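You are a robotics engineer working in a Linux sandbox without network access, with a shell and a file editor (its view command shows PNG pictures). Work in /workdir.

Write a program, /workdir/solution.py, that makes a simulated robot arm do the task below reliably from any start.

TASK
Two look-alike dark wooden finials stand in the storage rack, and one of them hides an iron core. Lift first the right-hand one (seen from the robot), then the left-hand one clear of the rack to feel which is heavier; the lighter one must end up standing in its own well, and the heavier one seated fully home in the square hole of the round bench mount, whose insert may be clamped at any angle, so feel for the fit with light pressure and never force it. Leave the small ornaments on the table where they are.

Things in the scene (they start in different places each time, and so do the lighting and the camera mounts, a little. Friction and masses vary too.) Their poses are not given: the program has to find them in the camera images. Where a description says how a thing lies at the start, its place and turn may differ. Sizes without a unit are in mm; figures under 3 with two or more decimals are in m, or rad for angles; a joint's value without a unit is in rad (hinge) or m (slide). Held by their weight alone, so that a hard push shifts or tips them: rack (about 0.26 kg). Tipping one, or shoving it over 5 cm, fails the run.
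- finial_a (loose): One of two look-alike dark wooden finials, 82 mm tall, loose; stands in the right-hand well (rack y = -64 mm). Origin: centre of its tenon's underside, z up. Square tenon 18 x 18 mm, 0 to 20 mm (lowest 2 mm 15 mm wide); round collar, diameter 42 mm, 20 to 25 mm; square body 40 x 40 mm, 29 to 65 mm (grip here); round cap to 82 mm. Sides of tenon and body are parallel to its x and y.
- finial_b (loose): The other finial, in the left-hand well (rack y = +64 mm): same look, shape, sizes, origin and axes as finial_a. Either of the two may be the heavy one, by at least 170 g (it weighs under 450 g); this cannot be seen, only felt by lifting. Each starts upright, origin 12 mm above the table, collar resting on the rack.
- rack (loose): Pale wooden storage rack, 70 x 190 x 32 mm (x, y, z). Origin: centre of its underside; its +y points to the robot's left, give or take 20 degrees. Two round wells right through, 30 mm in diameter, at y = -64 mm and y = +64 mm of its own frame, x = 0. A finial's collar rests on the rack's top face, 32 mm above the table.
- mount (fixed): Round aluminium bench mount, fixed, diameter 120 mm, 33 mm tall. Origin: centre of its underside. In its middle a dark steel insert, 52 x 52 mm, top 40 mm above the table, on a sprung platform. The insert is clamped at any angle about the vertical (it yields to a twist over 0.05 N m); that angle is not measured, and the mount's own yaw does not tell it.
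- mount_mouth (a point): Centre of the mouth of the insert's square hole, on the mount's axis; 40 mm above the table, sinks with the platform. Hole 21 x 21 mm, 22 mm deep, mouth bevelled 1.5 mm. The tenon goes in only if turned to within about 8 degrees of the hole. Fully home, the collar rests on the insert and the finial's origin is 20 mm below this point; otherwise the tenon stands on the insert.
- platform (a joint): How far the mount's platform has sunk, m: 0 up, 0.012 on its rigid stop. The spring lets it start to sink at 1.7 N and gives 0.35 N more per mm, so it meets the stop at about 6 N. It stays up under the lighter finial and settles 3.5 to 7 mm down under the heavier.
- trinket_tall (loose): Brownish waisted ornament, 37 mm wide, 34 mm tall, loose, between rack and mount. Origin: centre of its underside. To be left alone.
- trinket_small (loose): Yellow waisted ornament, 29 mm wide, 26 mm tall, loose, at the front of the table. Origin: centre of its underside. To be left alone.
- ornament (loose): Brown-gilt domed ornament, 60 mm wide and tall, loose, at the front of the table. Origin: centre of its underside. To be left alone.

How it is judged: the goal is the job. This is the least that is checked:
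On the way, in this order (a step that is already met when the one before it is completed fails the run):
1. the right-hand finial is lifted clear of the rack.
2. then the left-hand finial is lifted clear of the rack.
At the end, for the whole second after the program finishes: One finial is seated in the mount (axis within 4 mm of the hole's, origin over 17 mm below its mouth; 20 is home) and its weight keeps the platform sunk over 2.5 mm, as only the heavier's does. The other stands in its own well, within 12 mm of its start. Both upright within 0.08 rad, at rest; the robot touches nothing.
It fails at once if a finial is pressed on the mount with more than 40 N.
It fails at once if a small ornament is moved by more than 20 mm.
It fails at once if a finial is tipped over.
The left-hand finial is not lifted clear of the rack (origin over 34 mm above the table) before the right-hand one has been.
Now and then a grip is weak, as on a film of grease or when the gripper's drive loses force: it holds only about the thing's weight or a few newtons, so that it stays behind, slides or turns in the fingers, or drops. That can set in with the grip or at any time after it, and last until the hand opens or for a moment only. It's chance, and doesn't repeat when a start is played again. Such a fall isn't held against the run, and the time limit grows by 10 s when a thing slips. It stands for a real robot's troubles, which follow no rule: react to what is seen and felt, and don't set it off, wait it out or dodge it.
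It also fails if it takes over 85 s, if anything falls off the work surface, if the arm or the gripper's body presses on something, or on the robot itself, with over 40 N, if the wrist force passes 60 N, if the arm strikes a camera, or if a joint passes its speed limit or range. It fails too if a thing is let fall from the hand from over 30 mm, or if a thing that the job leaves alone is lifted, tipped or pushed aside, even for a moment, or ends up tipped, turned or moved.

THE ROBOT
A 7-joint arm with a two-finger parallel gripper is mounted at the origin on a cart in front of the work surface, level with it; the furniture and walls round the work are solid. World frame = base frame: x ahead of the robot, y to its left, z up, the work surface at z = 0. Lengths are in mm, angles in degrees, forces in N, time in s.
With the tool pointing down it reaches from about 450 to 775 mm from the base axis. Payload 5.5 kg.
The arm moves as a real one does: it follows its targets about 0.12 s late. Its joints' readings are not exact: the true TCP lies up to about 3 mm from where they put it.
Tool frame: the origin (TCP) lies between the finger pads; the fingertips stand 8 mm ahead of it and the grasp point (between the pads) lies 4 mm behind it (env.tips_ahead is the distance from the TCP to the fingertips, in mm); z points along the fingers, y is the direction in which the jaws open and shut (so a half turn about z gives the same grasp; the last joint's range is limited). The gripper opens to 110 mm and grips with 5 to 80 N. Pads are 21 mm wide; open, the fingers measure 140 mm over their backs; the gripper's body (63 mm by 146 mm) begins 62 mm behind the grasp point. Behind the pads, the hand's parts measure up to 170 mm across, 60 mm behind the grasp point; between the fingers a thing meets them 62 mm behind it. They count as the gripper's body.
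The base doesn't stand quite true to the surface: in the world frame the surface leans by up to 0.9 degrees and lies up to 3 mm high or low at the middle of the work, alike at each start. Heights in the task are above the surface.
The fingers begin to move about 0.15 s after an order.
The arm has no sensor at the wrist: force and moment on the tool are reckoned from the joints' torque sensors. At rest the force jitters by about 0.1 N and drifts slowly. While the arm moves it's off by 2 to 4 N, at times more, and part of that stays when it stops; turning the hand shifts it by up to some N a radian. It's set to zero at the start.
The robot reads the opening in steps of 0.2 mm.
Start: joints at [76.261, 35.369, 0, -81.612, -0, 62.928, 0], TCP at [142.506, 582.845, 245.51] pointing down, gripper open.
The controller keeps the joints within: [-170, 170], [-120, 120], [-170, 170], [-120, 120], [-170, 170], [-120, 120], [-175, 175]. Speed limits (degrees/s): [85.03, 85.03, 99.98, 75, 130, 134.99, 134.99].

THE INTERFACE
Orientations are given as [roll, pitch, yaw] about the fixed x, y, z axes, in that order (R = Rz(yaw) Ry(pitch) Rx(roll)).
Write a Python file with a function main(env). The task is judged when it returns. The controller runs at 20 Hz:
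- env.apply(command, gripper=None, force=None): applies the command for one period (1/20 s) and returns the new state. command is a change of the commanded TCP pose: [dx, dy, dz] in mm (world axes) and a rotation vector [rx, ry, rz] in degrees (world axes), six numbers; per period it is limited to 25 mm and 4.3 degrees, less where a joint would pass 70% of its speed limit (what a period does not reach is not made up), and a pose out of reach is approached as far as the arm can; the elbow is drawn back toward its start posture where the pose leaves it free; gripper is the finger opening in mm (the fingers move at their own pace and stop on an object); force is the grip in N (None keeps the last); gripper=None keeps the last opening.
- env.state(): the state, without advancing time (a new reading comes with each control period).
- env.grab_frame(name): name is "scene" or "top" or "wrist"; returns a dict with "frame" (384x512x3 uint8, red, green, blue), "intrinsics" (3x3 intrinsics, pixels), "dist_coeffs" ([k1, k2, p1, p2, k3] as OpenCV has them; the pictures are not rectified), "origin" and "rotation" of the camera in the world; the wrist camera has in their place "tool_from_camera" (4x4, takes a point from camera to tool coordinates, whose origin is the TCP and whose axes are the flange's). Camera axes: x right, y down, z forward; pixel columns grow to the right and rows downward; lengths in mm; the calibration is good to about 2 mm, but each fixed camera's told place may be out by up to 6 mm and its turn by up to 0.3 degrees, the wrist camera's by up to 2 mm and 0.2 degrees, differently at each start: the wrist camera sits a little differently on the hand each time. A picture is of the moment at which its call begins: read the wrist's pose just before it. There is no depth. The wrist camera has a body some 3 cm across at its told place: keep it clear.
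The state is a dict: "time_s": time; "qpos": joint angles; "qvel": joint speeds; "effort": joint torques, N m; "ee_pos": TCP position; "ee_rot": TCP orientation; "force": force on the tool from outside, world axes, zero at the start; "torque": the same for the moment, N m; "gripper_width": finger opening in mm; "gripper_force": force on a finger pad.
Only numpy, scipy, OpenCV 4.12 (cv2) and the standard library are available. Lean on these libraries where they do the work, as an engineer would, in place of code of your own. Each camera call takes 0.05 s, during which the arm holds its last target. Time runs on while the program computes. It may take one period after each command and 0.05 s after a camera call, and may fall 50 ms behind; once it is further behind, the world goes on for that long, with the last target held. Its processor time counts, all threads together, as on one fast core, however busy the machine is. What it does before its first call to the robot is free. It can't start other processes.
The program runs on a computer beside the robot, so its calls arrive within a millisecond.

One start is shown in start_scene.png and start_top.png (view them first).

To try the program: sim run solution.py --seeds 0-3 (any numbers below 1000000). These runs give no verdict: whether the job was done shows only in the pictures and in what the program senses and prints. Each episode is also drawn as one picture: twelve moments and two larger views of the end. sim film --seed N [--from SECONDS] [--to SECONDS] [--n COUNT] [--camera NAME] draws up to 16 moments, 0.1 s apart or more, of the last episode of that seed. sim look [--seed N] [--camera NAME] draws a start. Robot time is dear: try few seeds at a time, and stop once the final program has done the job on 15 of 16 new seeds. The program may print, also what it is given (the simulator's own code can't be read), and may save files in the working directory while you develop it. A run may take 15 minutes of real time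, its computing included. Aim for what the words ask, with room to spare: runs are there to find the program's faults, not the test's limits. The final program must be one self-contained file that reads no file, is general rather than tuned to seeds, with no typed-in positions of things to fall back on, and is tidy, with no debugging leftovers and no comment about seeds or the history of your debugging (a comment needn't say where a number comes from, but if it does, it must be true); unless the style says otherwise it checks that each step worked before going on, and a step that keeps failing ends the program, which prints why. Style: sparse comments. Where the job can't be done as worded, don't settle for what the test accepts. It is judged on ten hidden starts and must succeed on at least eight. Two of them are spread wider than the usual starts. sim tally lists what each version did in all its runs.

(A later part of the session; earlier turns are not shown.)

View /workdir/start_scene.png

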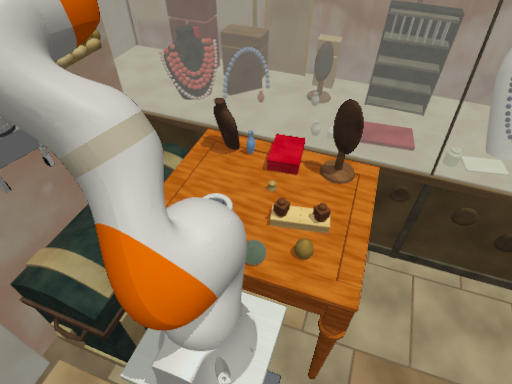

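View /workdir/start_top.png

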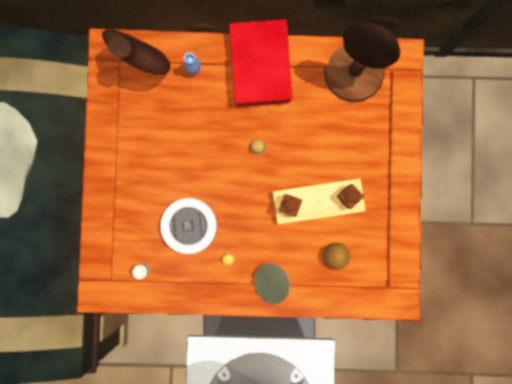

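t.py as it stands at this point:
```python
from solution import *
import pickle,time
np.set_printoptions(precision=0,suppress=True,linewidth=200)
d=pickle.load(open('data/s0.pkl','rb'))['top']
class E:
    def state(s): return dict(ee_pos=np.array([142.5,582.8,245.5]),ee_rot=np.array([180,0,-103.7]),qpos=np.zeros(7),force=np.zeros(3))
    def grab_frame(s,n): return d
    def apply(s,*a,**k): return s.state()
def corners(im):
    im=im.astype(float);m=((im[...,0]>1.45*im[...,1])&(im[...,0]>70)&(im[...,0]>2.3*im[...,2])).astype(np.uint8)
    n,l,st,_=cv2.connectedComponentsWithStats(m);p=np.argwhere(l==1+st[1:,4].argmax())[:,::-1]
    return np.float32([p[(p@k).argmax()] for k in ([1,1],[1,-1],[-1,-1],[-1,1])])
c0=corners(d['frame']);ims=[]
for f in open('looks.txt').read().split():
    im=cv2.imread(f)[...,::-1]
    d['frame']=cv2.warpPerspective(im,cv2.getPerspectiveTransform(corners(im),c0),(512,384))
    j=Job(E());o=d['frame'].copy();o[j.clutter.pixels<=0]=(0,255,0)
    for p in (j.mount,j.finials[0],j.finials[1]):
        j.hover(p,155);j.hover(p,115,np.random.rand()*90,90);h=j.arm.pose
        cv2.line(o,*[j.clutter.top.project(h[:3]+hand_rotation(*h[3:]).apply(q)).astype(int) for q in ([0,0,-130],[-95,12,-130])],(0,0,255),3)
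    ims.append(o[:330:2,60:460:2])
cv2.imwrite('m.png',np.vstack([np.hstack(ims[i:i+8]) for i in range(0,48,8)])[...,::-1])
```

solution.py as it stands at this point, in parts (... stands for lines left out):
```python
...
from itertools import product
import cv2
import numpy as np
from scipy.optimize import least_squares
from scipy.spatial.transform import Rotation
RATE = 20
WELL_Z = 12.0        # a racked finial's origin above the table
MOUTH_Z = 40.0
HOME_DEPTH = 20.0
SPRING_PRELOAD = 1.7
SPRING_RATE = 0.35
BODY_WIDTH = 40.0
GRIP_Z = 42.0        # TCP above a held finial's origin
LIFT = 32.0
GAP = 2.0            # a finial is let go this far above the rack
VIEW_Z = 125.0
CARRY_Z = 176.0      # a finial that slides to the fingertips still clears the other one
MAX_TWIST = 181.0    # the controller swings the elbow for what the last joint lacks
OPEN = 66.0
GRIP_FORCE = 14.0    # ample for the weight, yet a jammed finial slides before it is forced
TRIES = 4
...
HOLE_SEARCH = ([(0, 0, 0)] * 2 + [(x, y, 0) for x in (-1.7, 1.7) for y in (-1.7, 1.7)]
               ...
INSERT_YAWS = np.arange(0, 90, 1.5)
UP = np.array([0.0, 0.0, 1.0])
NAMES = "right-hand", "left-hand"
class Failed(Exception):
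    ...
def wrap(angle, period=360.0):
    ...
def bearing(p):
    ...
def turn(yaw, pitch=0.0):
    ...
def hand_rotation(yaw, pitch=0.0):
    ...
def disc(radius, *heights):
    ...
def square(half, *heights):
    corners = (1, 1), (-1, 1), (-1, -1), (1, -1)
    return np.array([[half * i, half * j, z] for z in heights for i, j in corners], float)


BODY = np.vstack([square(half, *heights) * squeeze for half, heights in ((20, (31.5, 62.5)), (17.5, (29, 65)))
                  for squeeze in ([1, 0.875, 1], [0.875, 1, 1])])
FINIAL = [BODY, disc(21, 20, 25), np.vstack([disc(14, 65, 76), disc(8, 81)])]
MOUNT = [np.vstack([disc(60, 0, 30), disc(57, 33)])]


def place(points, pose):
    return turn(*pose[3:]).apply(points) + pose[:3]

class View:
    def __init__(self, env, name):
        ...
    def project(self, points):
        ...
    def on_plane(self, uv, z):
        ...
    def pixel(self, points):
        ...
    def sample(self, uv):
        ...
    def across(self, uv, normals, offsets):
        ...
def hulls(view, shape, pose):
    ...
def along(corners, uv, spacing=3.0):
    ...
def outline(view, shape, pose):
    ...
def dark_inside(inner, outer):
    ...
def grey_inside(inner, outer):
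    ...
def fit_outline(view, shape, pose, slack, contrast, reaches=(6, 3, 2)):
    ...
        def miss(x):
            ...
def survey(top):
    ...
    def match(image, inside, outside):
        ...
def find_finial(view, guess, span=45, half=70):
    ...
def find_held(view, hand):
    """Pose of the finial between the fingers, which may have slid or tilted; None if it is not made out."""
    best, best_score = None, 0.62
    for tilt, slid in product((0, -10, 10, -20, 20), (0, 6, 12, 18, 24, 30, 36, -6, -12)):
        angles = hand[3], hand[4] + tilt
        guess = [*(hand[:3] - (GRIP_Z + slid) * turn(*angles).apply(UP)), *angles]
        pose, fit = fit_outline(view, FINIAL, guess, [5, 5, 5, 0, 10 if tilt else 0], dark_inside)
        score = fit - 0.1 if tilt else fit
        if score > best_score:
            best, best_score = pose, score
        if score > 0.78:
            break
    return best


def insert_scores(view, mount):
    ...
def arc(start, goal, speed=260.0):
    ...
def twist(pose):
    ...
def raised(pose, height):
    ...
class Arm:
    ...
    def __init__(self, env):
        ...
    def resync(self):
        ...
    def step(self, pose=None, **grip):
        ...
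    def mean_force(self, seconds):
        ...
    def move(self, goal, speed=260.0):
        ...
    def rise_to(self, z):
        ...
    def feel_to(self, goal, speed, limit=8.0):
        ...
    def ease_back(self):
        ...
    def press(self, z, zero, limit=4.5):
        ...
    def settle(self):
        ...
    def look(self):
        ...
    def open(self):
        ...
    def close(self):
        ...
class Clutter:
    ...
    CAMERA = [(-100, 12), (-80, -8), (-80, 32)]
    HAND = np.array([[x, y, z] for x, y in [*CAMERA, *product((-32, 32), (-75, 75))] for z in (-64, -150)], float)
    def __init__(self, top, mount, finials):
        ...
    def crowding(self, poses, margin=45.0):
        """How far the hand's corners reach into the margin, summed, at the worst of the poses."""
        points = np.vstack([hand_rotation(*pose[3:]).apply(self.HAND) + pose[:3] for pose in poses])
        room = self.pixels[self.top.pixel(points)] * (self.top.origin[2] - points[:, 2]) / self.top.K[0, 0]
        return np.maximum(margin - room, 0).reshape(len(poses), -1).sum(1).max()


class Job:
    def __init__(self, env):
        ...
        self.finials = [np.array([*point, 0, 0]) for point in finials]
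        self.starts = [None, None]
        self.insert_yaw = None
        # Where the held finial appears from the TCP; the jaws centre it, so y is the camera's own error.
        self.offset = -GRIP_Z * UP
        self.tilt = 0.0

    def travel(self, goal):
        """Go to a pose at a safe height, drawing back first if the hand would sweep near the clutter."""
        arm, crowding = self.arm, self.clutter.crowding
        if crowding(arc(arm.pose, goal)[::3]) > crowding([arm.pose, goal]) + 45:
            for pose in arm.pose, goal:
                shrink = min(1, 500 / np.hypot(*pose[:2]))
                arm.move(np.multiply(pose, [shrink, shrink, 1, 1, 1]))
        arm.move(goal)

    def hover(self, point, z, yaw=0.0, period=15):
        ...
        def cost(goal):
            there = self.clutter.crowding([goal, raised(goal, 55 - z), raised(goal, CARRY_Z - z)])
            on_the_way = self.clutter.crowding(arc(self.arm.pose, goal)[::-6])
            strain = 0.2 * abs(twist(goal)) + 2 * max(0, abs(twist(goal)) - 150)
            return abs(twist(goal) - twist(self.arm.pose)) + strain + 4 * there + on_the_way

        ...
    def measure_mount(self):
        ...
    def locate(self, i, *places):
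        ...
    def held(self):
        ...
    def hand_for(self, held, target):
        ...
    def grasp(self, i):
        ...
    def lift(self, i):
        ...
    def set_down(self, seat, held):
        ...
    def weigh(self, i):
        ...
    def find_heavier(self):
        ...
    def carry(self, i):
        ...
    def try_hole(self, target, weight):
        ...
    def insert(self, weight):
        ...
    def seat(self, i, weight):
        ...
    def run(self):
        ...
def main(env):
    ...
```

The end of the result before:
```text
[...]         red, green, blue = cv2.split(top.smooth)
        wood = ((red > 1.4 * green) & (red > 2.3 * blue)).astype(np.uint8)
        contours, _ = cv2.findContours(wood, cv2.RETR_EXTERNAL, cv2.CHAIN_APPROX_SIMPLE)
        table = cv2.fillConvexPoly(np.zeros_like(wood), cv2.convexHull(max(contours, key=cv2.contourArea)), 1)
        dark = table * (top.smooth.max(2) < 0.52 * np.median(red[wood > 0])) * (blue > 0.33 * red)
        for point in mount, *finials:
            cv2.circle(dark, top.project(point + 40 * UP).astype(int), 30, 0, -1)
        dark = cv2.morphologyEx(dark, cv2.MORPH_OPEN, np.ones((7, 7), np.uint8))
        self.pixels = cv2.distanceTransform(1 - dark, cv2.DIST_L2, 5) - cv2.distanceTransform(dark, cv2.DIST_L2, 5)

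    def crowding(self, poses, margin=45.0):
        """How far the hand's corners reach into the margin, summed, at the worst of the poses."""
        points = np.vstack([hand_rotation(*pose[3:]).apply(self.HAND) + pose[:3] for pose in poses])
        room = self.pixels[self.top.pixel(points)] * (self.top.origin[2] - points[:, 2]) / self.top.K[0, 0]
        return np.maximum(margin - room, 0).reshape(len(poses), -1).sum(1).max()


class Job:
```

```bash
cd /workdir; for i in $(seq 200 379); do sim look --seed $i --camera top; done | awk '{print $2}' > looks2.txt; cat > t.py <<'E'
from solution import *
import pickle
np.set_printoptions(precision=0,suppress=True,linewidth=200)
d=pickle.load(open('data/s0.pkl','rb'))['top']
class E:
    def state(s): return None
    def grab_frame(s,n): return d
def corners(im):
    im=im.astype(float);m=((im[...,0]>1.45*im[...,1])&(im[...,0]>70)&(im[...,0]>2.3*im[...,2])).astype(np.uint8)
    m=cv2.morphologyEx(m,cv2.MORPH_OPEN,np.ones((3,3)));m=cv2.morphologyEx(m,cv2.MORPH_CLOSE,np.ones((5,5)))
    n,l,st,_=cv2.connectedComponentsWithStats(m);p=np.argwhere(l==1+st[1:,4].argmax())[:,::-1]
    return np.float32([p[(p@k).argmax()] for k in ([1,1],[1,-1],[-1,-1],[-1,1])])
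c0=corners(d['frame']);A=[]
for sd,f in zip([*range(100,150),*range(200,380)],open('looks.txt').read().split()+open('looks2.txt').read().split()):
    im=cv2.imread(f)[...,::-1];c=corners(im)
    if np.abs((c-c.mean(0))-(c0-c0.mean(0))).max()>12: continue
    d['frame']=cv2.warpPerspective(im,cv2.getPerspectiveTransform(c,c0),(512,384))
    m,fs=survey(View(E(),'top'))
    A.append([sd,np.hypot(*m[:2]),min(np.hypot(*p[:2]) for p in fs),m[0],max(p[0] for p in fs),abs(bearing(fs[1]-fs[0])-90)])
A=np.array(A);print(len(A))
for k,sg in (1,1),(2,1),(3,-1),(4,-1),(5,-1):
    o=np.argsort(sg*A[:,k])[:14];print(A[o,k],A[o,0])
E
python3 t.py
```

```text
227
[414. 415. 418. 422. 425. 427. 428. 429. 432. 432. 432. 433. 435. 435.] [202. 263. 377. 230. 272. 277. 286. 148. 224. 335. 203. 325. 222. 378.]
[417. 417. 420. 420. 422. 422. 423. 425. 426. 427. 427. 428. 428. 428.] [335. 240. 137. 212. 123. 114. 312. 110. 273. 347. 232. 134. 139. 342.]
[624. 620. 616. 604. 604. 600. 600. 600. 592. 592. 592. 588. 580. 580.] [288. 223. 124. 115. 336. 321. 271. 118. 348. 257. 212. 200. 231. 137.]
[618. 614. 614. 614. 613. 612. 610. 610. 601. 598. 594. 594. 593. 592.] [270. 260. 210. 104. 263. 295. 294. 351. 339. 119. 200. 372. 129. 275.]
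[52. 52. 44. 44. 40. 36. 36. 36. 36. 36. 32. 32. 32. 32.] [230. 219. 329. 295. 306. 318. 270. 376. 288. 337. 210. 372. 119. 222.]
```

```bash
cd /workdir; sim run solution.py --seeds 202,263,335,240,288,270,230,223 | sed 's/(forces.*limit)//'
```

```text
seed 202: ran (32.65 s, 0.35 s of it while the program computed)
  peaks : {'wrist_N': 5.77, 'joint_speed': 0.42}
  printed:
    The right-hand finial weighs 1.29 N.
    The left-hand finial weighs 3.29 N.
    The left-hand finial is home, with the platform about 4.4 mm down.
    Done; the right-hand finial stands in its well.
seed 263: ran (49.43 s, 0.72 s of it while the program computed)
  peaks : {'wrist_N': 5.53, 'joint_speed': 0.69}
  printed:
    The right-hand finial weighs 3.88 N.
    The left-hand finial weighs 0.81 N.
    Stopped: the arm does not reach [416. -57.  90.].
seed 335: ran (35.13 s, 0.23 s of it while the program computed)
  peaks : {'wrist_N': 5.84, 'joint_speed': 0.57}
  printed:
    The right-hand finial weighs 3.25 N.
    The left-hand finial weighs 0.99 N.
    The right-hand finial is home, with the platform about 4.5 mm down.
    Done; the left-hand finial stands in its well.
seed 240: ran (31.81 s, 0.21 s of it while the program computed)
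  peaks : {'wrist_N': 5.52, 'joint_speed': 0.47}
  printed:
    The right-hand finial weighs 0.97 N.
    The left-hand finial weighs 2.99 N.
    The left-hand finial is home, with the platform about 3.7 mm down.
    Done; the right-hand finial stands in its well.
seed 288: ran (8.03 s, 0.13 s of it while the program computed)
  peaks : {'wrist_N': 33.79, 'joint_speed': 0.57}
  printed:
    Stopped: the arm does not reach [630. 233. 110.].
seed 270: ran (40.72 s, 0.27 s of it while the program computed)
  peaks : {'wrist_N': 5.65, 'joint_speed': 0.69}
  printed:
    The right-hand finial weighs 1.03 N.
    The left-hand finial weighs 3.41 N.
    The left-hand finial is home, with the platform about 4.1 mm down.
    Done; the right-hand finial stands in its well.
seed 230: ran (35.48 s, 0.93 s of it while the program computed)
  peaks : {'wrist_N': 5.59, 'joint_speed': 0.55}
  printed:
    The right-hand finial weighs 3.01 N.
    The left-hand finial weighs 1.12 N.
    The right-hand finial is home, with the platform about 3.8 mm down.
    Done; the left-hand finial stands in its well.
seed 223: stopped at 25.87 s: the arm or the gripper's body pressed on something with over 40 N (gripper body/arm wrist3 on bust_c1) (25.87 s, 0.97 s of it while the program computed)
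  peaks : {'wrist_N': 38.96, 'joint_speed': 0.58}
  printed:
    The right-hand finial weighs 0.80 N.
    The left-hand finial weighs 3.67 N.
seed 202 drawn, picture: /workdir/pics/film_47_202.png
seed 223 drawn, picture: /workdir/pics/film_47_223.png
seed 230 drawn, picture: /workdir/pics/film_47_230.png
seed 240 drawn, picture: /workdir/pics/film_47_240.png
seed 263 drawn, picture: /workdir/pics/film_47_263.png
seed 270 drawn, picture: /workdir/pics/film_47_270.png
seed 288 drawn, picture: /workdir/pics/film_47_288.png
seed 335 drawn, picture: /workdir/pics/film_47_335.png
8 run
```

```bash
cd /workdir; cat solution.py dev_tail.py - > dev.py <<'E'
_tr=Job.travel
def tr(s,g):
    print('travel',np.round(g),'twist',round(twist(g)),'crowd',[round(s.clutter.crowding([raised(np.add(g,[0,0,0,k,0]),55-g[2]),np.add(g,[0,0,0,k,0])])) for k in (0,90,180,270)],round(s.arm.state['time_s'],1));_tr(s,g)
Job.travel=tr
_rs=Arm.resync
def rs(s): print('resync',s.pose.round(1),s.state['ee_pos'].round(1),s.state['ee_rot'].round(1),s.state['qpos'].round(1),s.state['force'].round(1));_rs(s)
Arm.resync=rs
E
sim run dev.py --seeds 288,223,263 | grep -v held
```

View /workdir/pics/film_47_288.png

View /workdir/pics/film_47_223.png

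```text
seed 288: ran (8.09 s, 0.19 s of it while the program computed)
  peaks (forces smoothed over 0.04 s; joint_speed as a share of its limit): {'wrist_N': 33.39, 'joint_speed': 0.57}
  printed:
    resync [   0.     0.     0.  -103.7    0. ] [142.5 582.8 245.5] [-180.     0.1 -103.7] [ 76.3  35.4  -0.  -81.6  -0.   62.9  -0. ] [-0. -0.  0.]
    travel [624. 232. 155.   0.   0.] twist 160 crowd [44, 237, 353, 200] 0.3
    travel [630. 233. 110. -50.   0.] twist 110 crowd [132, 103, 283, 260] 3.5
    resync [629.8 233.2 110.  -49.5   0. ] [629.  233.8 110. ] [179.9   0.1 -49.4] [  21.2   53.8   -1.5  -70.     1.5   56.3 -111.1] [-18.1   5.3   6.5]
    resync [629.8 233.2 110.  -49.5   0. ] [629.3 233.7 109.9] [180.    0.1 -49.4] [  20.9   53.8   -0.9  -70.     1.    56.3 -110.8] [-26.6   9.7   8.1]
    Stopped: the arm does not reach [630. 233. 110.].
    data/r22.pkl
seed 223: stopped at 25.22 s: the arm or the gripper's body pressed on something with over 40 N (gripper body/arm wrist3 on bust_c1) (25.22 s, 0.37 s of it while the program computed)
  peaks (forces smoothed over 0.04 s; joint_speed as a share of its limit): {'wrist_N': 40.04, 'joint_speed': 0.58}
  printed:
    resync [   0.     0.     0.  -103.7    0. ] [142.5 582.8 245.5] [-180.     0.1 -103.7] [ 76.3  35.4   0.  -81.6  -0.   62.9   0. ] [-0.1 -0.   0. ]
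    travel [624. 220. 155.   0.   0.] twist 161 crowd [36, 194, 330, 187] 0.4
    travel [628. 213. 110. -57.   0.] twist 104 crowd [166, 33, 190, 327] 3.7
    travel [ 532. -108.  125.  -30.    0.] twist 161 crowd [0, 37, 73, 37] 5.3
       finial [ 533.3 -118.5    9.2    2.1    0. ] 0.9
    travel [ 533. -118.  114.  -88.    0.] twist 105 crowd [20, 0, 20, 108] 6.9
    The right-hand finial weighs 0.85 N.
    travel [532.  20. 125. -75.   0.] twist 103 crowd [0, 0, 0, 0] 13.8
       finial [529.9   9.7  10.4   7.8   0. ] 0.92
    travel [530.  10. 115. -82.   0.] twist 97 crowd [0, 0, 0, 0] 14.8
    The left-hand finial weighs 3.70 N.
    travel [627. 212. 176. -57.   0.] twist 104 crowd [155, 43, 225, 349] 22.9
    data/r23.pkl
seed 263: ran (51.19 s, 0.54 s of it while the program computed)
  peaks (forces smoothed over 0.04 s; joint_speed as a share of its limit): {'wrist_N': 5.53, 'joint_speed': 0.69}
  printed:
    resync [   0.     0.     0.  -103.7    0. ] [142.5 582.8 245.5] [ 180.     0.1 -103.7] [ 76.3  35.4   0.  -81.6   0.   62.9  -0. ] [-0.1 -0.3  0.1]
    travel [ 416.  -52.  155. -180.    0.] twist 7 crowd [0, 52, 17, 52] 0.2
    travel [ 417.  -58.  110. -198.    0.] twist -10 crowd [0, 20, 70, 20] 3.8
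    travel [ 617.  133.  125. -315.    0.] twist -147 crowd [2, 95, 254, 86] 4.9
       finial [621.2 126.4  11.3  42.2   0. ] 0.95
    travel [ 621.  126.  116. -318.    0.] twist -149 crowd [2, 76, 229, 70] 7.7
    The right-hand finial weighs 3.61 N.
    travel [ 591.  259.  125. -330.    0.] twist -174 crowd [73, 198, 117, 67] 13.8
       finial [592.7 251.4  10.2  66.3   0. ] 0.93
    travel [593. 251. 115. -24.   0.] twist 133 crowd [2, 132, 301, 132] 14.7
    resync [592.7 251.4  52.2 -23.7   0. ] [593.  251.6  52.2] [180.   -0.  -23.7] [  18.6   56.1    7.3  -76.3   -8.1   48.2 -128.2] [-1.  -2.8  2.1]
    The left-hand finial weighs 1.08 N.
    travel [621. 126. 125.   0.   0.] twist 168 crowd [64, 24, 121, 44] 29.2
       finial [622.4 125.7  10.7  41.9   0. ] 0.93
    travel [ 622.  126.  116. -318.    0.] twist -149 crowd [4, 80, 229, 74] 30.2
    resync [ 622.2  125.9   84.7 -318.1    0. ] [621.9 125.8  84.6] [-180.     0.    41.9] [ 15.2  52.   -6.1 -78.6   6.3  49.7 145.4] [ 1.1 -2.9 -3.4]
    travel [ 417.  -57.  176. -198.    0.] twist -10 crowd [0, 30, 76, 30] 42.7
    resync [ 416.5  -57.3   79.8 -198.     4. ] [424.2 -58.3  79.8] [-179.9    3.7  162. ] [ -13.6   33.4    7.4 -119.9  -12.1   23.7   21.4] [ 1.4 -0.8 -2.7]
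    resync [ 416.5  -57.3   79.8 -198.     4. ] [424.2 -58.3  79.7] [-179.9    3.7  162. ] [ -13.5   33.4    7.3 -119.9  -11.9   23.7   21.3] [ 1.9 -0.9 -2.4]
    Stopped: the arm does not reach [416. -57.  80.].
    data/r24.pkl
seed 223 drawn, picture: /workdir/pics/film_50_223.png
seed 263 drawn, picture: /workdir/pics/film_50_263.png
seed 288 drawn, picture: /workdir/pics/film_50_288.png
3 run
```

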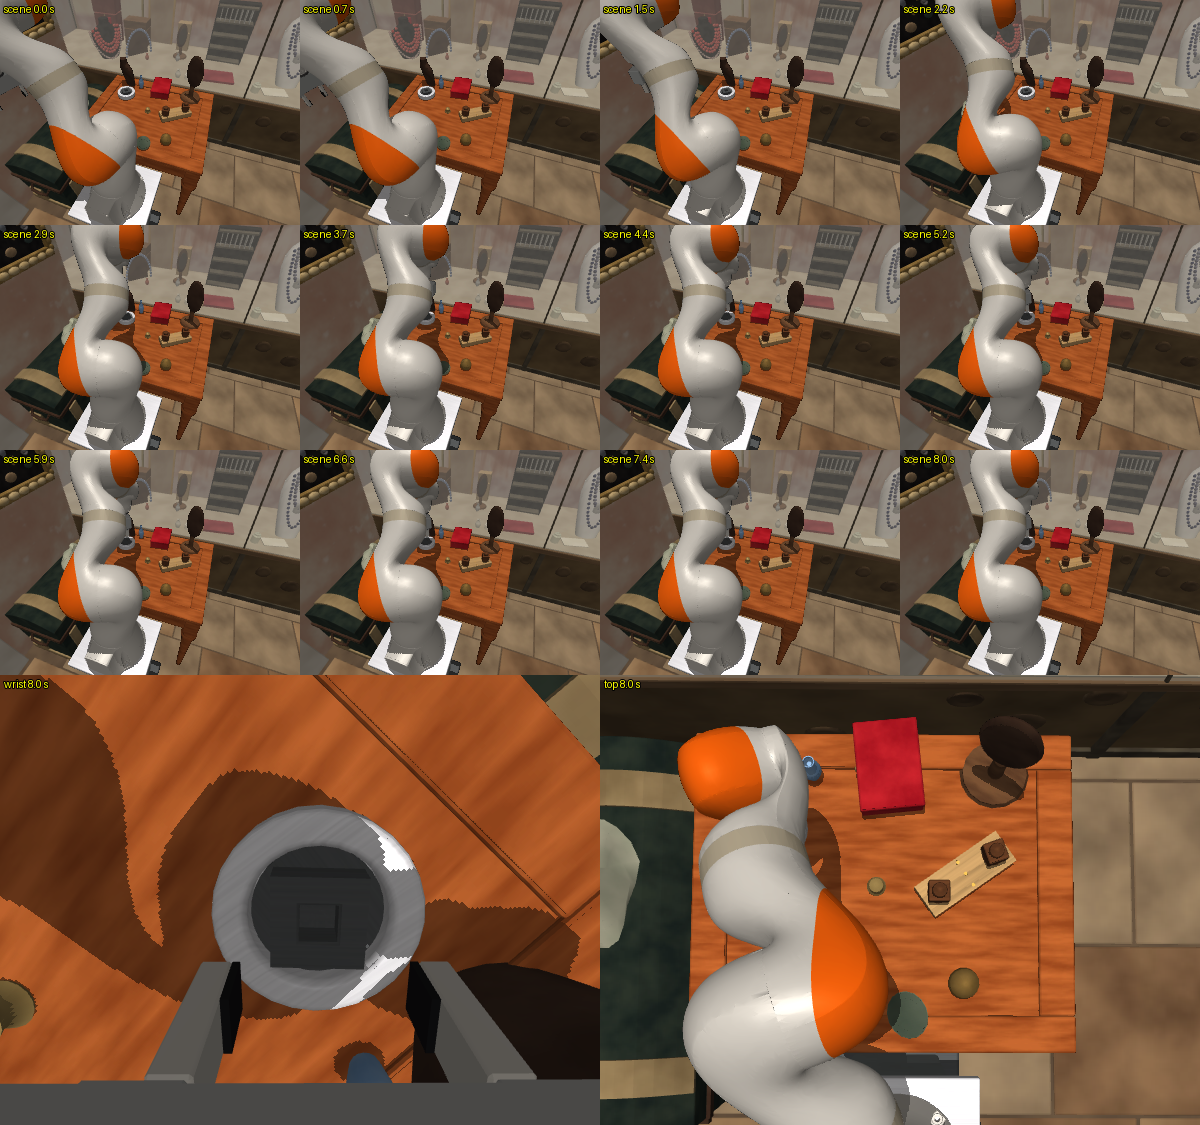

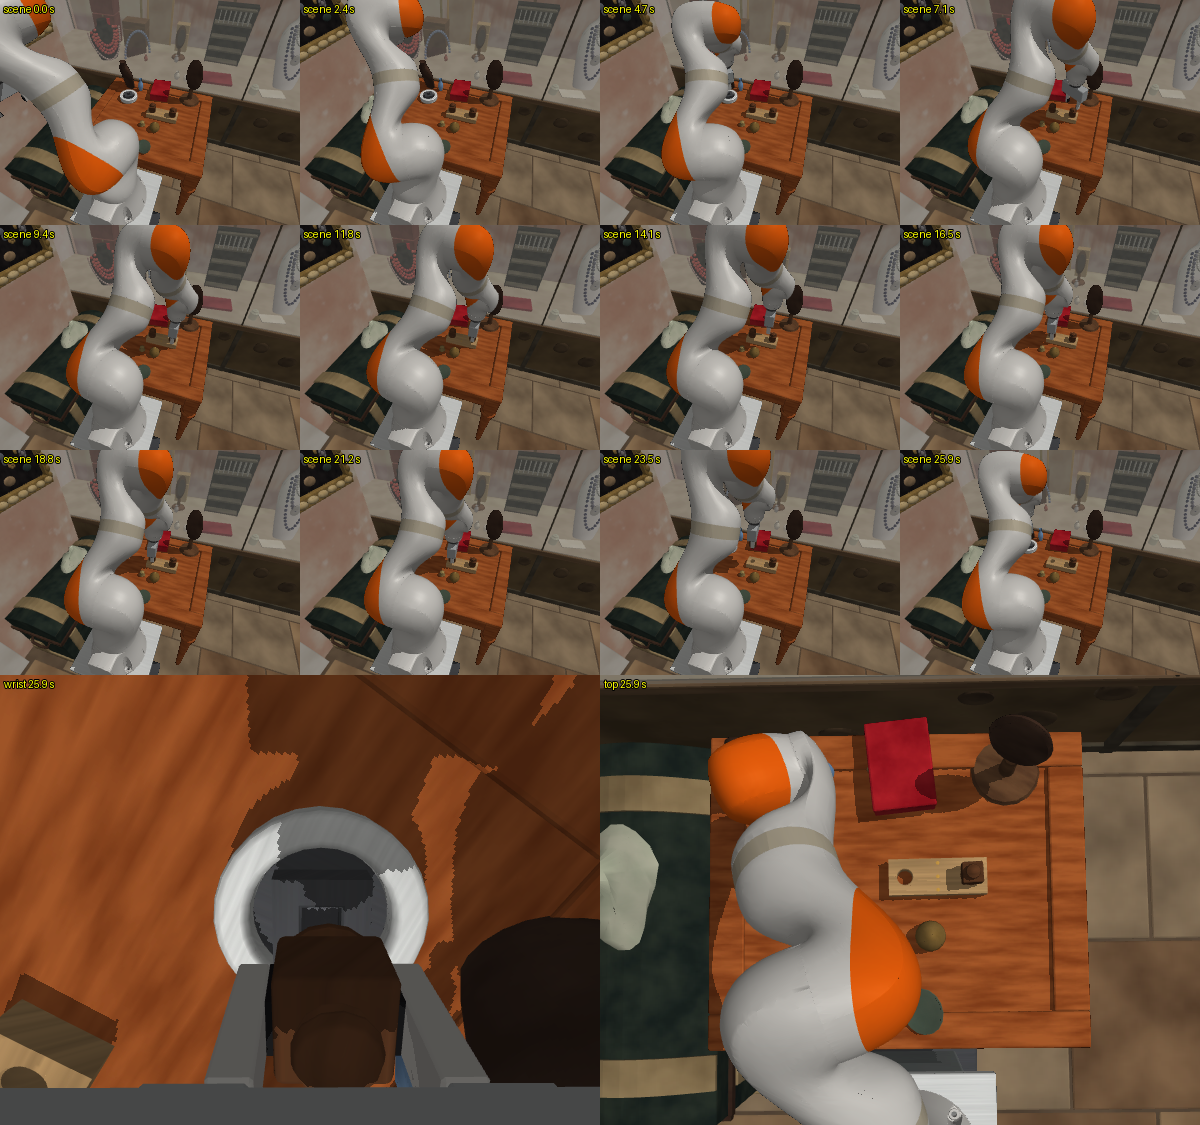

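```bash
cd /workdir; cat > t.py <<'E'
from solution import *
import pickle,time,sys
np.set_printoptions(precision=1,suppress=True)
class E:
    def __init__(s,f,st): s.f,s.s=f,st
    def state(s): return s.s
    def grab_frame(s,n): return s.f
ims=[]
for r in (24,21):
  for k,(n,f,s) in enumerate(pickle.load(open(f'data/r{r}.pkl','rb'))[0]):
    if s['gripper_width']<45:
        v=View(E(f,s),'wrist');h=np.array([*s['ee_pos'],s['ee_rot'][2],s['ee_rot'][1]])
        p=find_held(v,h);u,q=fit_outline(v,FINIAL,[*(h[:3]-42*turn(*h[3:]).apply(UP)),*h[3:]],[5,5,5,0,0],dark_inside)
        o=lambda p:turn(*h[3:]).inv().apply(p[:3]-h[:3])
        print(r,k,o(p),(p[4]-h[4]).round(1),o(u),round(q,2))
        if r==24 and k>12 or r==21 and k in(5,6):
            im=cv2.resize(f['frame'][180:370,190:370],None,fx=2.5,fy=2.5,interpolation=cv2.INTER_CUBIC)
            im=np.clip(im*1.7,0,255).astype(np.uint8)
            for pp,c in ((u,(0,255,0)),(p,(0,0,255))):
                for a in v.project(place(outline(v,FINIAL,pp)[0],pp)): cv2.circle(im,((a-[190,180]+.5)*2.5).astype(int),1,c,-1)
            ims.append(im)
while len(ims)%4: ims.append(ims[0]*0)
cv2.imwrite('m.png',np.vstack([np.hstack(ims[i:i+4]) for i in range(0,len(ims),4)])[...,::-1])
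E
python3 t.py
```

View /workdir/m.png

```text
24 4 [  1.5  -0.3 -39. ] -3.7 [ -0.2  -0.1 -39.7] 0.76
24 5 [  1.5  -0.3 -39.2] -3.6 [ -0.2  -0.1 -39.7] 0.78
24 6 [ -0.1  -0.1 -39.8] 0.0 [ -0.1  -0.1 -39.8] 0.82
24 8 [ -0.4  -0.3 -37.5] 0.0 [ -0.1  -0.2 -38.1] 0.78
24 9 [ -0.2  -0.2 -38.1] 0.0 [ -0.2  -0.2 -38.1] 0.81
24 10 [ -0.2  -0.3 -37.9] 0.0 [ -0.2  -0.3 -37.9] 0.81
24 12 [ -0.3  -0.2 -38.1] 0.0 [ -0.2  -0.1 -38.4] 0.77
24 13 [  0.3  -0.1 -39.9] 0.0 [  0.3  -0.1 -39.9] 0.8
24 14 [ -0.1  -0.1 -38.6] 0.0 [ -0.1  -0.1 -38.6] 0.79
24 15 [ -0.1  -0.2 -38.3] 0.0 [ -0.1  -0.2 -38.3] 0.79
24 16 [ -0.5  -0.3 -37.5] 0.0 [ -0.4  -0.3 -37.7] 0.74
21 4 [  0.2  -0.1 -40.5] 0.0 [  0.2  -0.1 -40.5] 0.87
21 5 [  0.1  -0.1 -40.4] 0.0 [  0.1  -0.1 -40.4] 0.83
21 6 [  0.3  -0.1 -45.2] 0.0 [  0.3  -0.1 -45.2] 0.75
21 8 [  0.1  -0.1 -41.3] 0.0 [  0.1  -0.1 -41.3] 0.9
21 9 [  0.1  -0.1 -41.2] 0.0 [  0.1  -0.1 -41.2] 0.87
21 10 [  0.1  -0.1 -41.2] 0.0 [  0.1  -0.1 -41.2] 0.9
21 11 [  0.1  -0.1 -41.1] 0.0 [  0.1  -0.1 -41.1] 0.93
21 12 [  0.1  -0.1 -41.2] 0.0 [  0.1  -0.1 -41.2] 0.92
21 13 [  0.2  -0.1 -41.4] 0.0 [  0.2  -0.1 -41.4] 0.88
21 14 [  0.2  -0.1 -41. ] 0.0 [  0.2  -0.1 -41. ] 0.9
21 15 [  0.   -0.1 -40.9] 0.0 [  0.   -0.1 -40.9] 0.93
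21 16 [ -0.1  -0.1 -40.9] 0.0 [ -0.1  -0.1 -40.9] 0.92
21 17 [ -0.1  -0.2 -40.8] 0.0 [ -0.1  -0.2 -40.8] 0.93
```

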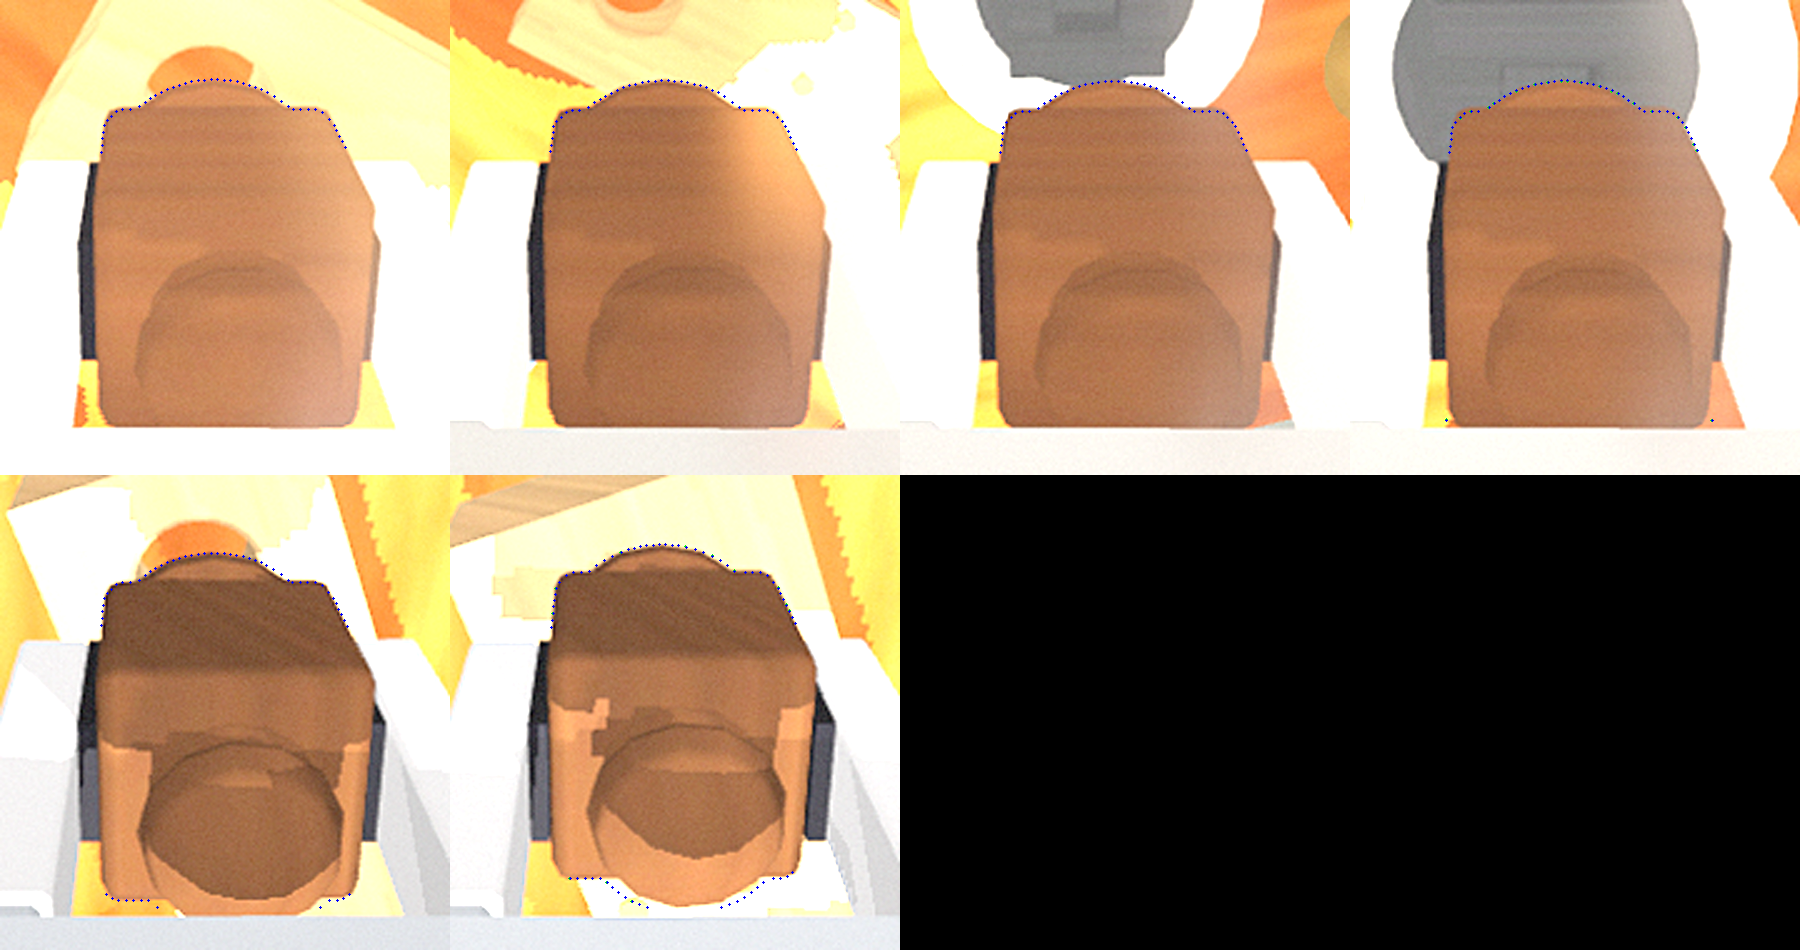

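```bash
cd /workdir; cat > t.py <<'E'
from solution import *
import solution as S
import pickle,multiprocessing as mp
np.set_printoptions(precision=2,suppress=True,linewidth=200)
class E:
    def __init__(s,f,st): s.f,s.s=f,st
    def state(s): return s.s
    def grab_frame(s,n): return s.f
D=[]
for r in (4,5,6,7,8,9,12,13,14,15,16,17,20,21,23,24):
  c=0
  for k,(n,f,s) in enumerate(pickle.load(open(f'data/r{r}.pkl','rb'))[0]):
    if s['gripper_width']<45:
        c+=1
        v=View(E(f,s),'wrist');h=np.array([*s['ee_pos'],s['ee_rot'][2],s['ee_rot'][1]])
        u,q=fit_outline(v,FINIAL,raised(h,-42),[5,5,5,0,0],dark_inside)
        if q>.7 and c%3!=0 and c<8: D.append((v,h,u,1))
        elif q<.6:
            p=find_held(v,h)
            if p is not None and p[4]==h[4]: D.append((v,h,p,0))
print(len(D),sum(d[3] for d in D))
def shape(p):
    r,c,cr,cz,r1,z1,r2=p
    sq=1-r/20
    B=np.vstack([square(half,*hs)*s for half,hs in((20,(29+c,65-c)),(20-c,(29,65))) for s in([1,sq,1],[sq,1,1])])
    return [B,disc(cr,cz,25),np.vstack([disc(r1,65,z1),disc(r2,81)])]
def ev(p):
    sh=shape(p);o=[fit_outline(v,sh,u,[5,5,5,0,0],dark_inside,(3,2)) for v,h,u,_ in D]
    z=[(a[0]-d[1])[2] for a,d in zip(o,D) if d[3]]
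    return np.mean([a[1] for a in o]),np.percentile([a[1] for a in o],10),np.median(z),np.std(z)
p=np.array([2.5,2.5,21,20,14,76,8.])
with mp.Pool(4) as P:
  for it in range(2):
    for k,st in enumerate([.5,.5,.25,.5,.5,1,1]):
        c=[p+np.eye(7)[k]*st*m for m in(-2,-1,0,1,2)];r=np.array(P.map(ev,c));i=r[:,0].argmax();p=c[i];print(k,r[:,0].round(3),p,r[i])
E
OMP_NUM_THREADS=1 python3 t.py
```

```text
91 77
0 [0.9  0.93 0.89 0.82 0.76] [ 2.   2.5 21.  20.  14.  76.   8. ] [  0.93   0.86 -41.1    0.67]
1 [0.98 0.96 0.93 0.86 0.81] [ 2.   1.5 21.  20.  14.  76.   8. ] [  0.98   0.94 -42.64   1.05]
2 [0.93 0.97 0.98 0.96 0.9 ] [ 2.   1.5 21.  20.  14.  76.   8. ] [  0.98   0.94 -42.64   1.05]
3 [0.95 0.97 0.98 0.97 0.96] [ 2.   1.5 21.  20.  14.  76.   8. ] [  0.98   0.94 -42.64   1.05]
4 [0.94 0.97 0.98 0.96 0.94] [ 2.   1.5 21.  20.  14.  76.   8. ] [  0.98   0.94 -42.64   1.05]
5 [0.93 0.96 0.98 0.95 0.93] [ 2.   1.5 21.  20.  14.  76.   8. ] [  0.98   0.94 -42.64   1.05]
6 [0.98 0.98 0.98 0.98 0.98] [ 2.   1.5 21.  20.  14.  76.   6. ] [  0.98   0.94 -42.64   1.05]
0 [0.93 0.97 0.98 0.95 0.86] [ 2.   1.5 21.  20.  14.  76.   6. ] [  0.98   0.94 -42.64   1.05]
1 [0.88 0.92 0.98 0.96 0.93] [ 2.   1.5 21.  20.  14.  76.   6. ] [  0.98   0.94 -42.64   1.05]
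2 [0.93 0.97 0.98 0.96 0.9 ] [ 2.   1.5 21.  20.  14.  76.   6. ] [  0.98   0.94 -42.64   1.05]
3 [0.95 0.97 0.98 0.97 0.96] [ 2.   1.5 21.  20.  14.  76.   6. ] [  0.98   0.94 -42.64   1.05]
4 [0.94 0.97 0.98 0.96 0.94] [ 2.   1.5 21.  20.  14.  76.   6. ] [  0.98   0.94 -42.64   1.05]
5 [0.93 0.96 0.98 0.95 0.93] [ 2.   1.5 21.  20.  14.  76.   6. ] [  0.98   0.94 -42.64   1.05]
6 [0.98 0.98 0.98 0.98 0.98] [ 2.   1.5 21.  20.  14.  76.   4. ] [  0.98   0.94 -42.64   1.05]
```

```bash
cd /workdir; python3 - <<'E'
def rep(s,a,b):
    assert s.count(a)==1,(a,s.count(a)); return s.replace(a,b)
def sect(s,a,b,new):
    return s[:s.index(a)]+new+s[s.index(b):]
s=open('solution.py').read()
s=sect(s,"BODY = np","FINIAL = [",'''BODY = np.vstack([square(half, *heights) * bevel for half, heights in ((20, (30.5, 63.5)), (18.5, (29, 65)))
                  for bevel in ([1, 0.9, 1], [0.9, 1, 1])])
''')
s=rep(s,'''        score = fit - 0.1 if tilt else fit
''','''        if tilt and abs(pose[4] - hand[4]) < 4:  # too small to be told from upright
            continue
        score = fit - 0.1 if tilt else fit
''')
s=rep(s,"if score > 0.78:","if score > 0.82:")
s=rep(s,'''"""How far the hand's corners reach into the margin, summed, at the worst of the poses."""''','''"""Squared reach of the hand's corners into the margin, summed, at the worst of the poses."""''')
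s=rep(s,"return np.maximum(margin - room, 0).reshape","return (np.maximum(margin - room, 0) ** 2).reshape")
s=sect(s,"    def travel","            for pose in arm.pose, goal",'''    def sweeps_clutter(self, goal):
        crowding = self.clutter.crowding
        return crowding(arc(self.arm.pose, goal)[::4]) > crowding([self.arm.pose, goal]) + 800

    def travel(self, goal):
        """Go to a pose at a safe height, drawing back first if the hand would sweep near the clutter."""
        arm = self.arm
        if self.sweeps_clutter(goal):
''')
s=rep(s,"            on_the_way = self.clutter.crowding(arc(self.arm.pose, goal)[::-6])\n","")
s=rep(s,"+ 4 * there + on_the_way","+ 0.25 * there + 100 * self.sweeps_clutter(goal)")
s=rep(s,"            return abs(twist(goal) - twist(self.arm.pose)) + strain","            swing = abs(twist(goal) - twist(self.arm.pose))\n            return swing + strain")
open('solution.py','w').write(s)
E
cat > t.py <<'E'
from solution import *
import pickle,time
np.set_printoptions(precision=1,suppress=True,linewidth=250)
class E:
    def __init__(s,f,st): s.f,s.s=f,st
    def state(s): return s.s
    def grab_frame(s,n): return s.f
W={4:3.0,5:3.48,7:3.66,8:3.2,10:3.61,11:3.7,12:3.35,13:3.55,14:3.65,15:3.47,16:3.05,20:3.09,21:3.75,24:0,18:0}
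for r,w in W.items():
  sh=pickle.load(open(f'data/r{r}.pkl','rb'))[0];H=[];F=[]
  for k,(n,f,s) in enumerate(sh[1:],1):
    v=View(E(f,s),'wrist');h=np.array([*s['ee_pos'],s['ee_rot'][2],s['ee_rot'][1]])
    if k==2: m=fit_outline(v,MOUNT,[*h[:2],0,0,0],[20,20,10,0,0],grey_inside,(30,8,3,2))[0]
    if s['gripper_width']<45:
        p=find_held(v,h);o=turn(*h[3:]).inv().apply(p[:3]-h[:3]);H.append([o[0],o[2],p[4]-h[4]])
    elif k>2:
        p,q=find_finial(v,np.array([*h[:2],13]))
        if np.hypot(*(p-m)[:2])<5: print(r,'in mount',(p-m)[:3],'sunk seen',round(20-(p-m)[2],1),'expected',round((w-1.7)/.35,1),round(q,2))
        else: F.append([p[2],q*10])
  print(np.array(H).T,np.array(F).T.ravel())
E
OMP_NUM_THREADS=1 python3 t.py
```

```text
4 in mount [-0.1  0.2 14.8] sunk seen 5.2 expected 3.7 0.95
[[  1.8   1.8   1.8  -0.3  -0.3  -0.3  -0.3  -0.3]
 [-43.1 -43.1 -43.1 -42.4 -42.4 -42.4 -42.4 -42.4]
 [  0.    0.    0.    0.    0.    0.    0.    0. ]] [10.8  9.5 10.   9.9]
5 in mount [ 0.   0.4 12.7] sunk seen 7.3 expected 5.1 1.0
[[  1.7   1.6   1.6   1.    0.9   1.    2.1   2.1   2.2   2.1]
 [-42.4 -42.3 -42.3 -42.2 -42.2 -42.1 -41.2 -41.2 -41.3 -41.1]
 [  0.    0.    0.    0.    0.    0.    0.    0.    0.    0. ]] [ 8.8  9.2  7.5  9.8 10.   9.9]
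7 in mount [-0.5  0.1 13.3] sunk seen 6.7 expected 5.6 0.98
[[  0.4   0.4   0.4  -0.2  -0.1  -0.2   0.3   0.3   0.5   0.2   0.3]
 [-40.7 -40.8 -40.8 -41.1 -41.3 -41.3 -40.4 -40.4 -40.9 -40.1 -40.3]
 [  0.    0.    0.    0.    0.    0.    0.    0.    0.    0.    0. ]] [ 6.8  7.6  5.9  8.1  9.7 10.   9.8 10. ]
8 in mount [-0.4 -0.3 14.4] sunk seen 5.6 expected 4.3 0.99
[[  0.8   0.8   0.8   0.5   0.4   0.5   0.6   0.6   0.6   0.9   0.8   0.9   0.8   0.5]
 [-43.  -43.  -43.  -41.8 -41.8 -41.8 -42.4 -65.8 -66.  -42.7 -42.6 -42.8 -42.6 -42. ]
 [  0.    0.    0.    0.    0.    0.    0.    0.    0.    0.    0.    0.    0.    0. ]] [10.6  8.6 10.3 11.  10.3  9.8 10.  10.  10.  10.  10.  10. ]
10 in mount [-0.1 -0.  14.7] sunk seen 5.3 expected 5.5 1.0
[[  0.5   0.5   0.5   0.1   0.2   0.1   0.4   0.4   0.5   0.1   0.1]
 [-42.2 -42.4 -42.2 -41.2 -41.4 -41.2 -41.7 -41.9 -41.9 -41.2 -41.2]
 [  0.    0.    0.    0.    0.    0.    0.    0.    0.    0.    0. ]] [ 8.3  8.2  8.3  9.8 10.   9.9]
11 in mount [-0.4 -0.1 14.3] sunk seen 5.7 expected 5.7 0.99
[[  0.8   0.8   0.8   0.8   0.7   0.7   0.9   0.9   0.9   0.9   0.9]
 [-42.6 -42.6 -42.6 -42.6 -42.5 -42.5 -42.6 -42.6 -42.7 -42.6 -42.6]
 [  0.    0.    0.    0.    0.    0.    0.    0.    0.    0.    0. ]] [ 8.8  8.8  8.8 10.  10.  10. ]
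12 in mount [-0.2 -0.1 15. ] sunk seen 5.0 expected 4.7 0.99
[[  1.2   1.2   1.2   1.    1.    1.    1.    1.    0.9   0.8   0.8]
 [-42.5 -42.5 -42.6 -42.7 -42.7 -42.8 -42.8 -42.8 -42.5 -42.1 -42.4]
 [  0.    0.    0.    0.    0.    0.    0.    0.    0.    0.    0. ]] [11.2 11.7 11.4 10.   9.7  9.9]
13 in mount [-0.4 -0.2 13.4] sunk seen 6.6 expected 5.3 0.99
[[  0.9   0.9   0.9   1.5   1.5   1.6   0.7   0.5   0.6   0.6   0.6]
 [-42.7 -42.6 -42.7 -43.3 -43.2 -43.3 -43.  -42.8 -42.9 -42.9 -42.9]
 [  0.    0.    0.    0.    0.    0.    0.    0.    0.    0.    0. ]] [ 8.6  9.2  9.   9.4  9.9 10.   9.8 10. ]
14 in mount [-0.2 -0.6 13. ] sunk seen 7.0 expected 5.6 0.97
[[  0.8   0.8   0.7   1.2   1.2   1.2   1.1   1.    1.2   1.2   1.1]
 [-42.7 -42.8 -42.6 -43.5 -43.5 -43.4 -43.3 -43.3 -43.5 -43.6 -43.4]
 [  0.    0.    0.    0.    0.    0.    0.    0.    0.    0.    0. ]] [7.6 8.8 8.1 9.8 9.6 9.7]
15 in mount [-0.2 -0.5 13. ] sunk seen 7.0 expected 5.1 0.99
[[  0.9   0.9   0.9   0.3   0.5   0.4   1.    1.    1.    1.    1.    1.1   0.8   0.8]
 [-42.8 -42.8 -42.8 -41.5 -74.8 -74.9 -42.6 -42.7 -42.7 -42.7 -42.7 -42.9 -42.6 -42.6]
 [  0.    0.    0.    0.    0.    0.    0.    0.    0.    0.    0.    0.    0.    0. ]] [6.9 6.9 7.9 6.9 9.9 9.8 9.9 9.9]
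16 in mount [-0.6  0.2 13.5] sunk seen 6.5 expected 3.9 1.0
[[  1.1   1.    1.1   1.6   1.6   1.4   0.2   0.2   0.2   0.2   0.1   0.1   0.2  -0.2  -0.2   0.1  -0.2  -0.3   0.1   0.1   0.1   0.2   0.1   0.1   0.1   0.1   0.1   0.1   0.1]
 [-42.8 -42.7 -42.7 -42.4 -42.6 -42.  -42.5 -42.4 -42.5 -42.4 -42.4 -42.4 -42.5 -41.6 -41.5 -42.4 -41.4 -41.2 -42.4 -42.3 -42.5 -42.5 -42.3 -42.4 -42.4 -42.4 -42.4 -42.3 -42.3]
 [  0.    0.    0.    0.    0.    0.    0.    0.    0.    0.    0.    0.    0.    0.    0.    0.    0.    0.    0.    0.    0.    0.    0.    0.    0.    0.    0.    0.    0. ]] [11.6 11.5 11.1 11.2 10.  10.  10.  10. ]
20 in mount [-0.1 -0.3 13.5] sunk seen 6.5 expected 4.0 0.98
[[  1.4   1.4   1.4   0.9   0.9   0.9   1.4   1.4   1.7   1.1   1.    1.    1.    1.1   1.1   1.2   1.4   1.2   1.2   1.2]
 [-43.1 -43.1 -43.1 -42.7 -42.6 -42.7 -43.1 -75.  -75.9 -43.3 -43.1 -60.3 -60.2 -43.4 -43.3 -43.3 -63.7 -63.5 -63.4 -63.5]
 [  0.    0.    0.    0.    0.    0.    0.    0.    0.    0.    0.    0.    0.    0.    0.    0.    0.    0.    0.    0. ]] [10.4 10.6 11.1 11.3 11.4 10.2  9.8 10.  10.  10.  10.  10. ]
21 in mount [-0.3  0.3 13.5] sunk seen 6.5 expected 5.9 0.97
[[  1.    1.    1.3   1.    0.9   1.    0.9   1.    1.1   1.1   1.    0.9   0.8]
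 [-42.5 -42.5 -47.6 -43.2 -43.2 -43.2 -43.  -43.2 -43.3 -43.3 -43.1 -43.  -42.7]
 [  0.    0.    0.    0.    0.    0.    0.    0.    0.    0.    0.    0.    0. ]] [ 9.8 10.2  9.9 10.   9.8  9.8]
[[  0.    0.    0.4   0.4   0.4   0.4   0.2   0.1   0.4   0.4   0.2]
 [-40.1 -40.2 -41.1 -39.3 -39.4 -39.3 -39.4 -39.4 -39.8 -39.5 -39.2]
 [  0.    0.    0.    0.    0.    0.    0.    0.    0.    0.    0. ]] [9.3 8.  8.4 9.8 9.5 9.8]
18 in mount [-0.2 -1.9 13.4] sunk seen 6.6 expected -4.9 0.98
[[  1.3   1.3   1.4   0.9   1.    1.    1.4   1.5   1.7   1.    0.9   1.1   1.1   1.1   1.2   1.2  11.6  11.6  11.5  12.1  12.1  11.8  11.9  12.9]
 [-42.9 -42.9 -43.1 -42.7 -42.7 -42.8 -43.1 -75.2 -75.9 -43.1 -42.7 -65.1 -65.  -43.4 -43.5 -43.6 -56.7 -56.5 -56.7 -55.7 -55.8 -55.  -55.2 -55.7]
 [  0.    0.    0.    0.    0.    0.    0.    0.    0.    0.    0.    0.    0.    0.    0.    0.  -10.5 -10.6 -10.5 -11.5 -11.5 -11.6 -11.6 -12.1]] [10.4 10.7 11.  11.  11.4 14.4 13.7  4.   9.7  9.8 10.  10.  10.   0.8  2.2  3.3]
```

```bash
cd /workdir; sed -i 's/sunk > 0.5/sunk > 2.5/' solution.py; sim run solution.py --seeds 288,223,263 | sed 's/(forces.*limit)//'
```

```text
seed 288: ran (49.78 s, 0.88 s of it while the program computed)
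  peaks : {'wrist_N': 5.55, 'joint_speed': 0.7}
  printed:
    The right-hand finial weighs 2.92 N.
    The left-hand finial weighs 0.96 N.
    The right-hand finial is home, with the platform about 7.6 mm down.
    Done; the left-hand finial stands in its well.
seed 223: ran (41.73 s, 0.38 s of it while the program computed)
  peaks : {'wrist_N': 5.89, 'joint_speed': 0.7}
  printed:
    The right-hand finial weighs 1.03 N.
    The left-hand finial weighs 3.22 N.
    The left-hand finial is home, with the platform about 8.3 mm down.
    Done; the right-hand finial stands in its well.
seed 263: ran (56.94 s, 0.29 s of it while the program computed)
  peaks : {'wrist_N': 5.56, 'joint_speed': 0.69}
  printed:
    The right-hand finial weighs 3.46 N.
    The left-hand finial weighs 1.26 N.
    The right-hand finial is home, with the platform about 5.7 mm down.
    Done; the left-hand finial stands in its well.
seed 223 drawn, picture: /workdir/pics/film_53_223.png
seed 263 drawn, picture: /workdir/pics/film_53_263.png
seed 288 drawn, picture: /workdir/pics/film_53_288.png
3 run
```

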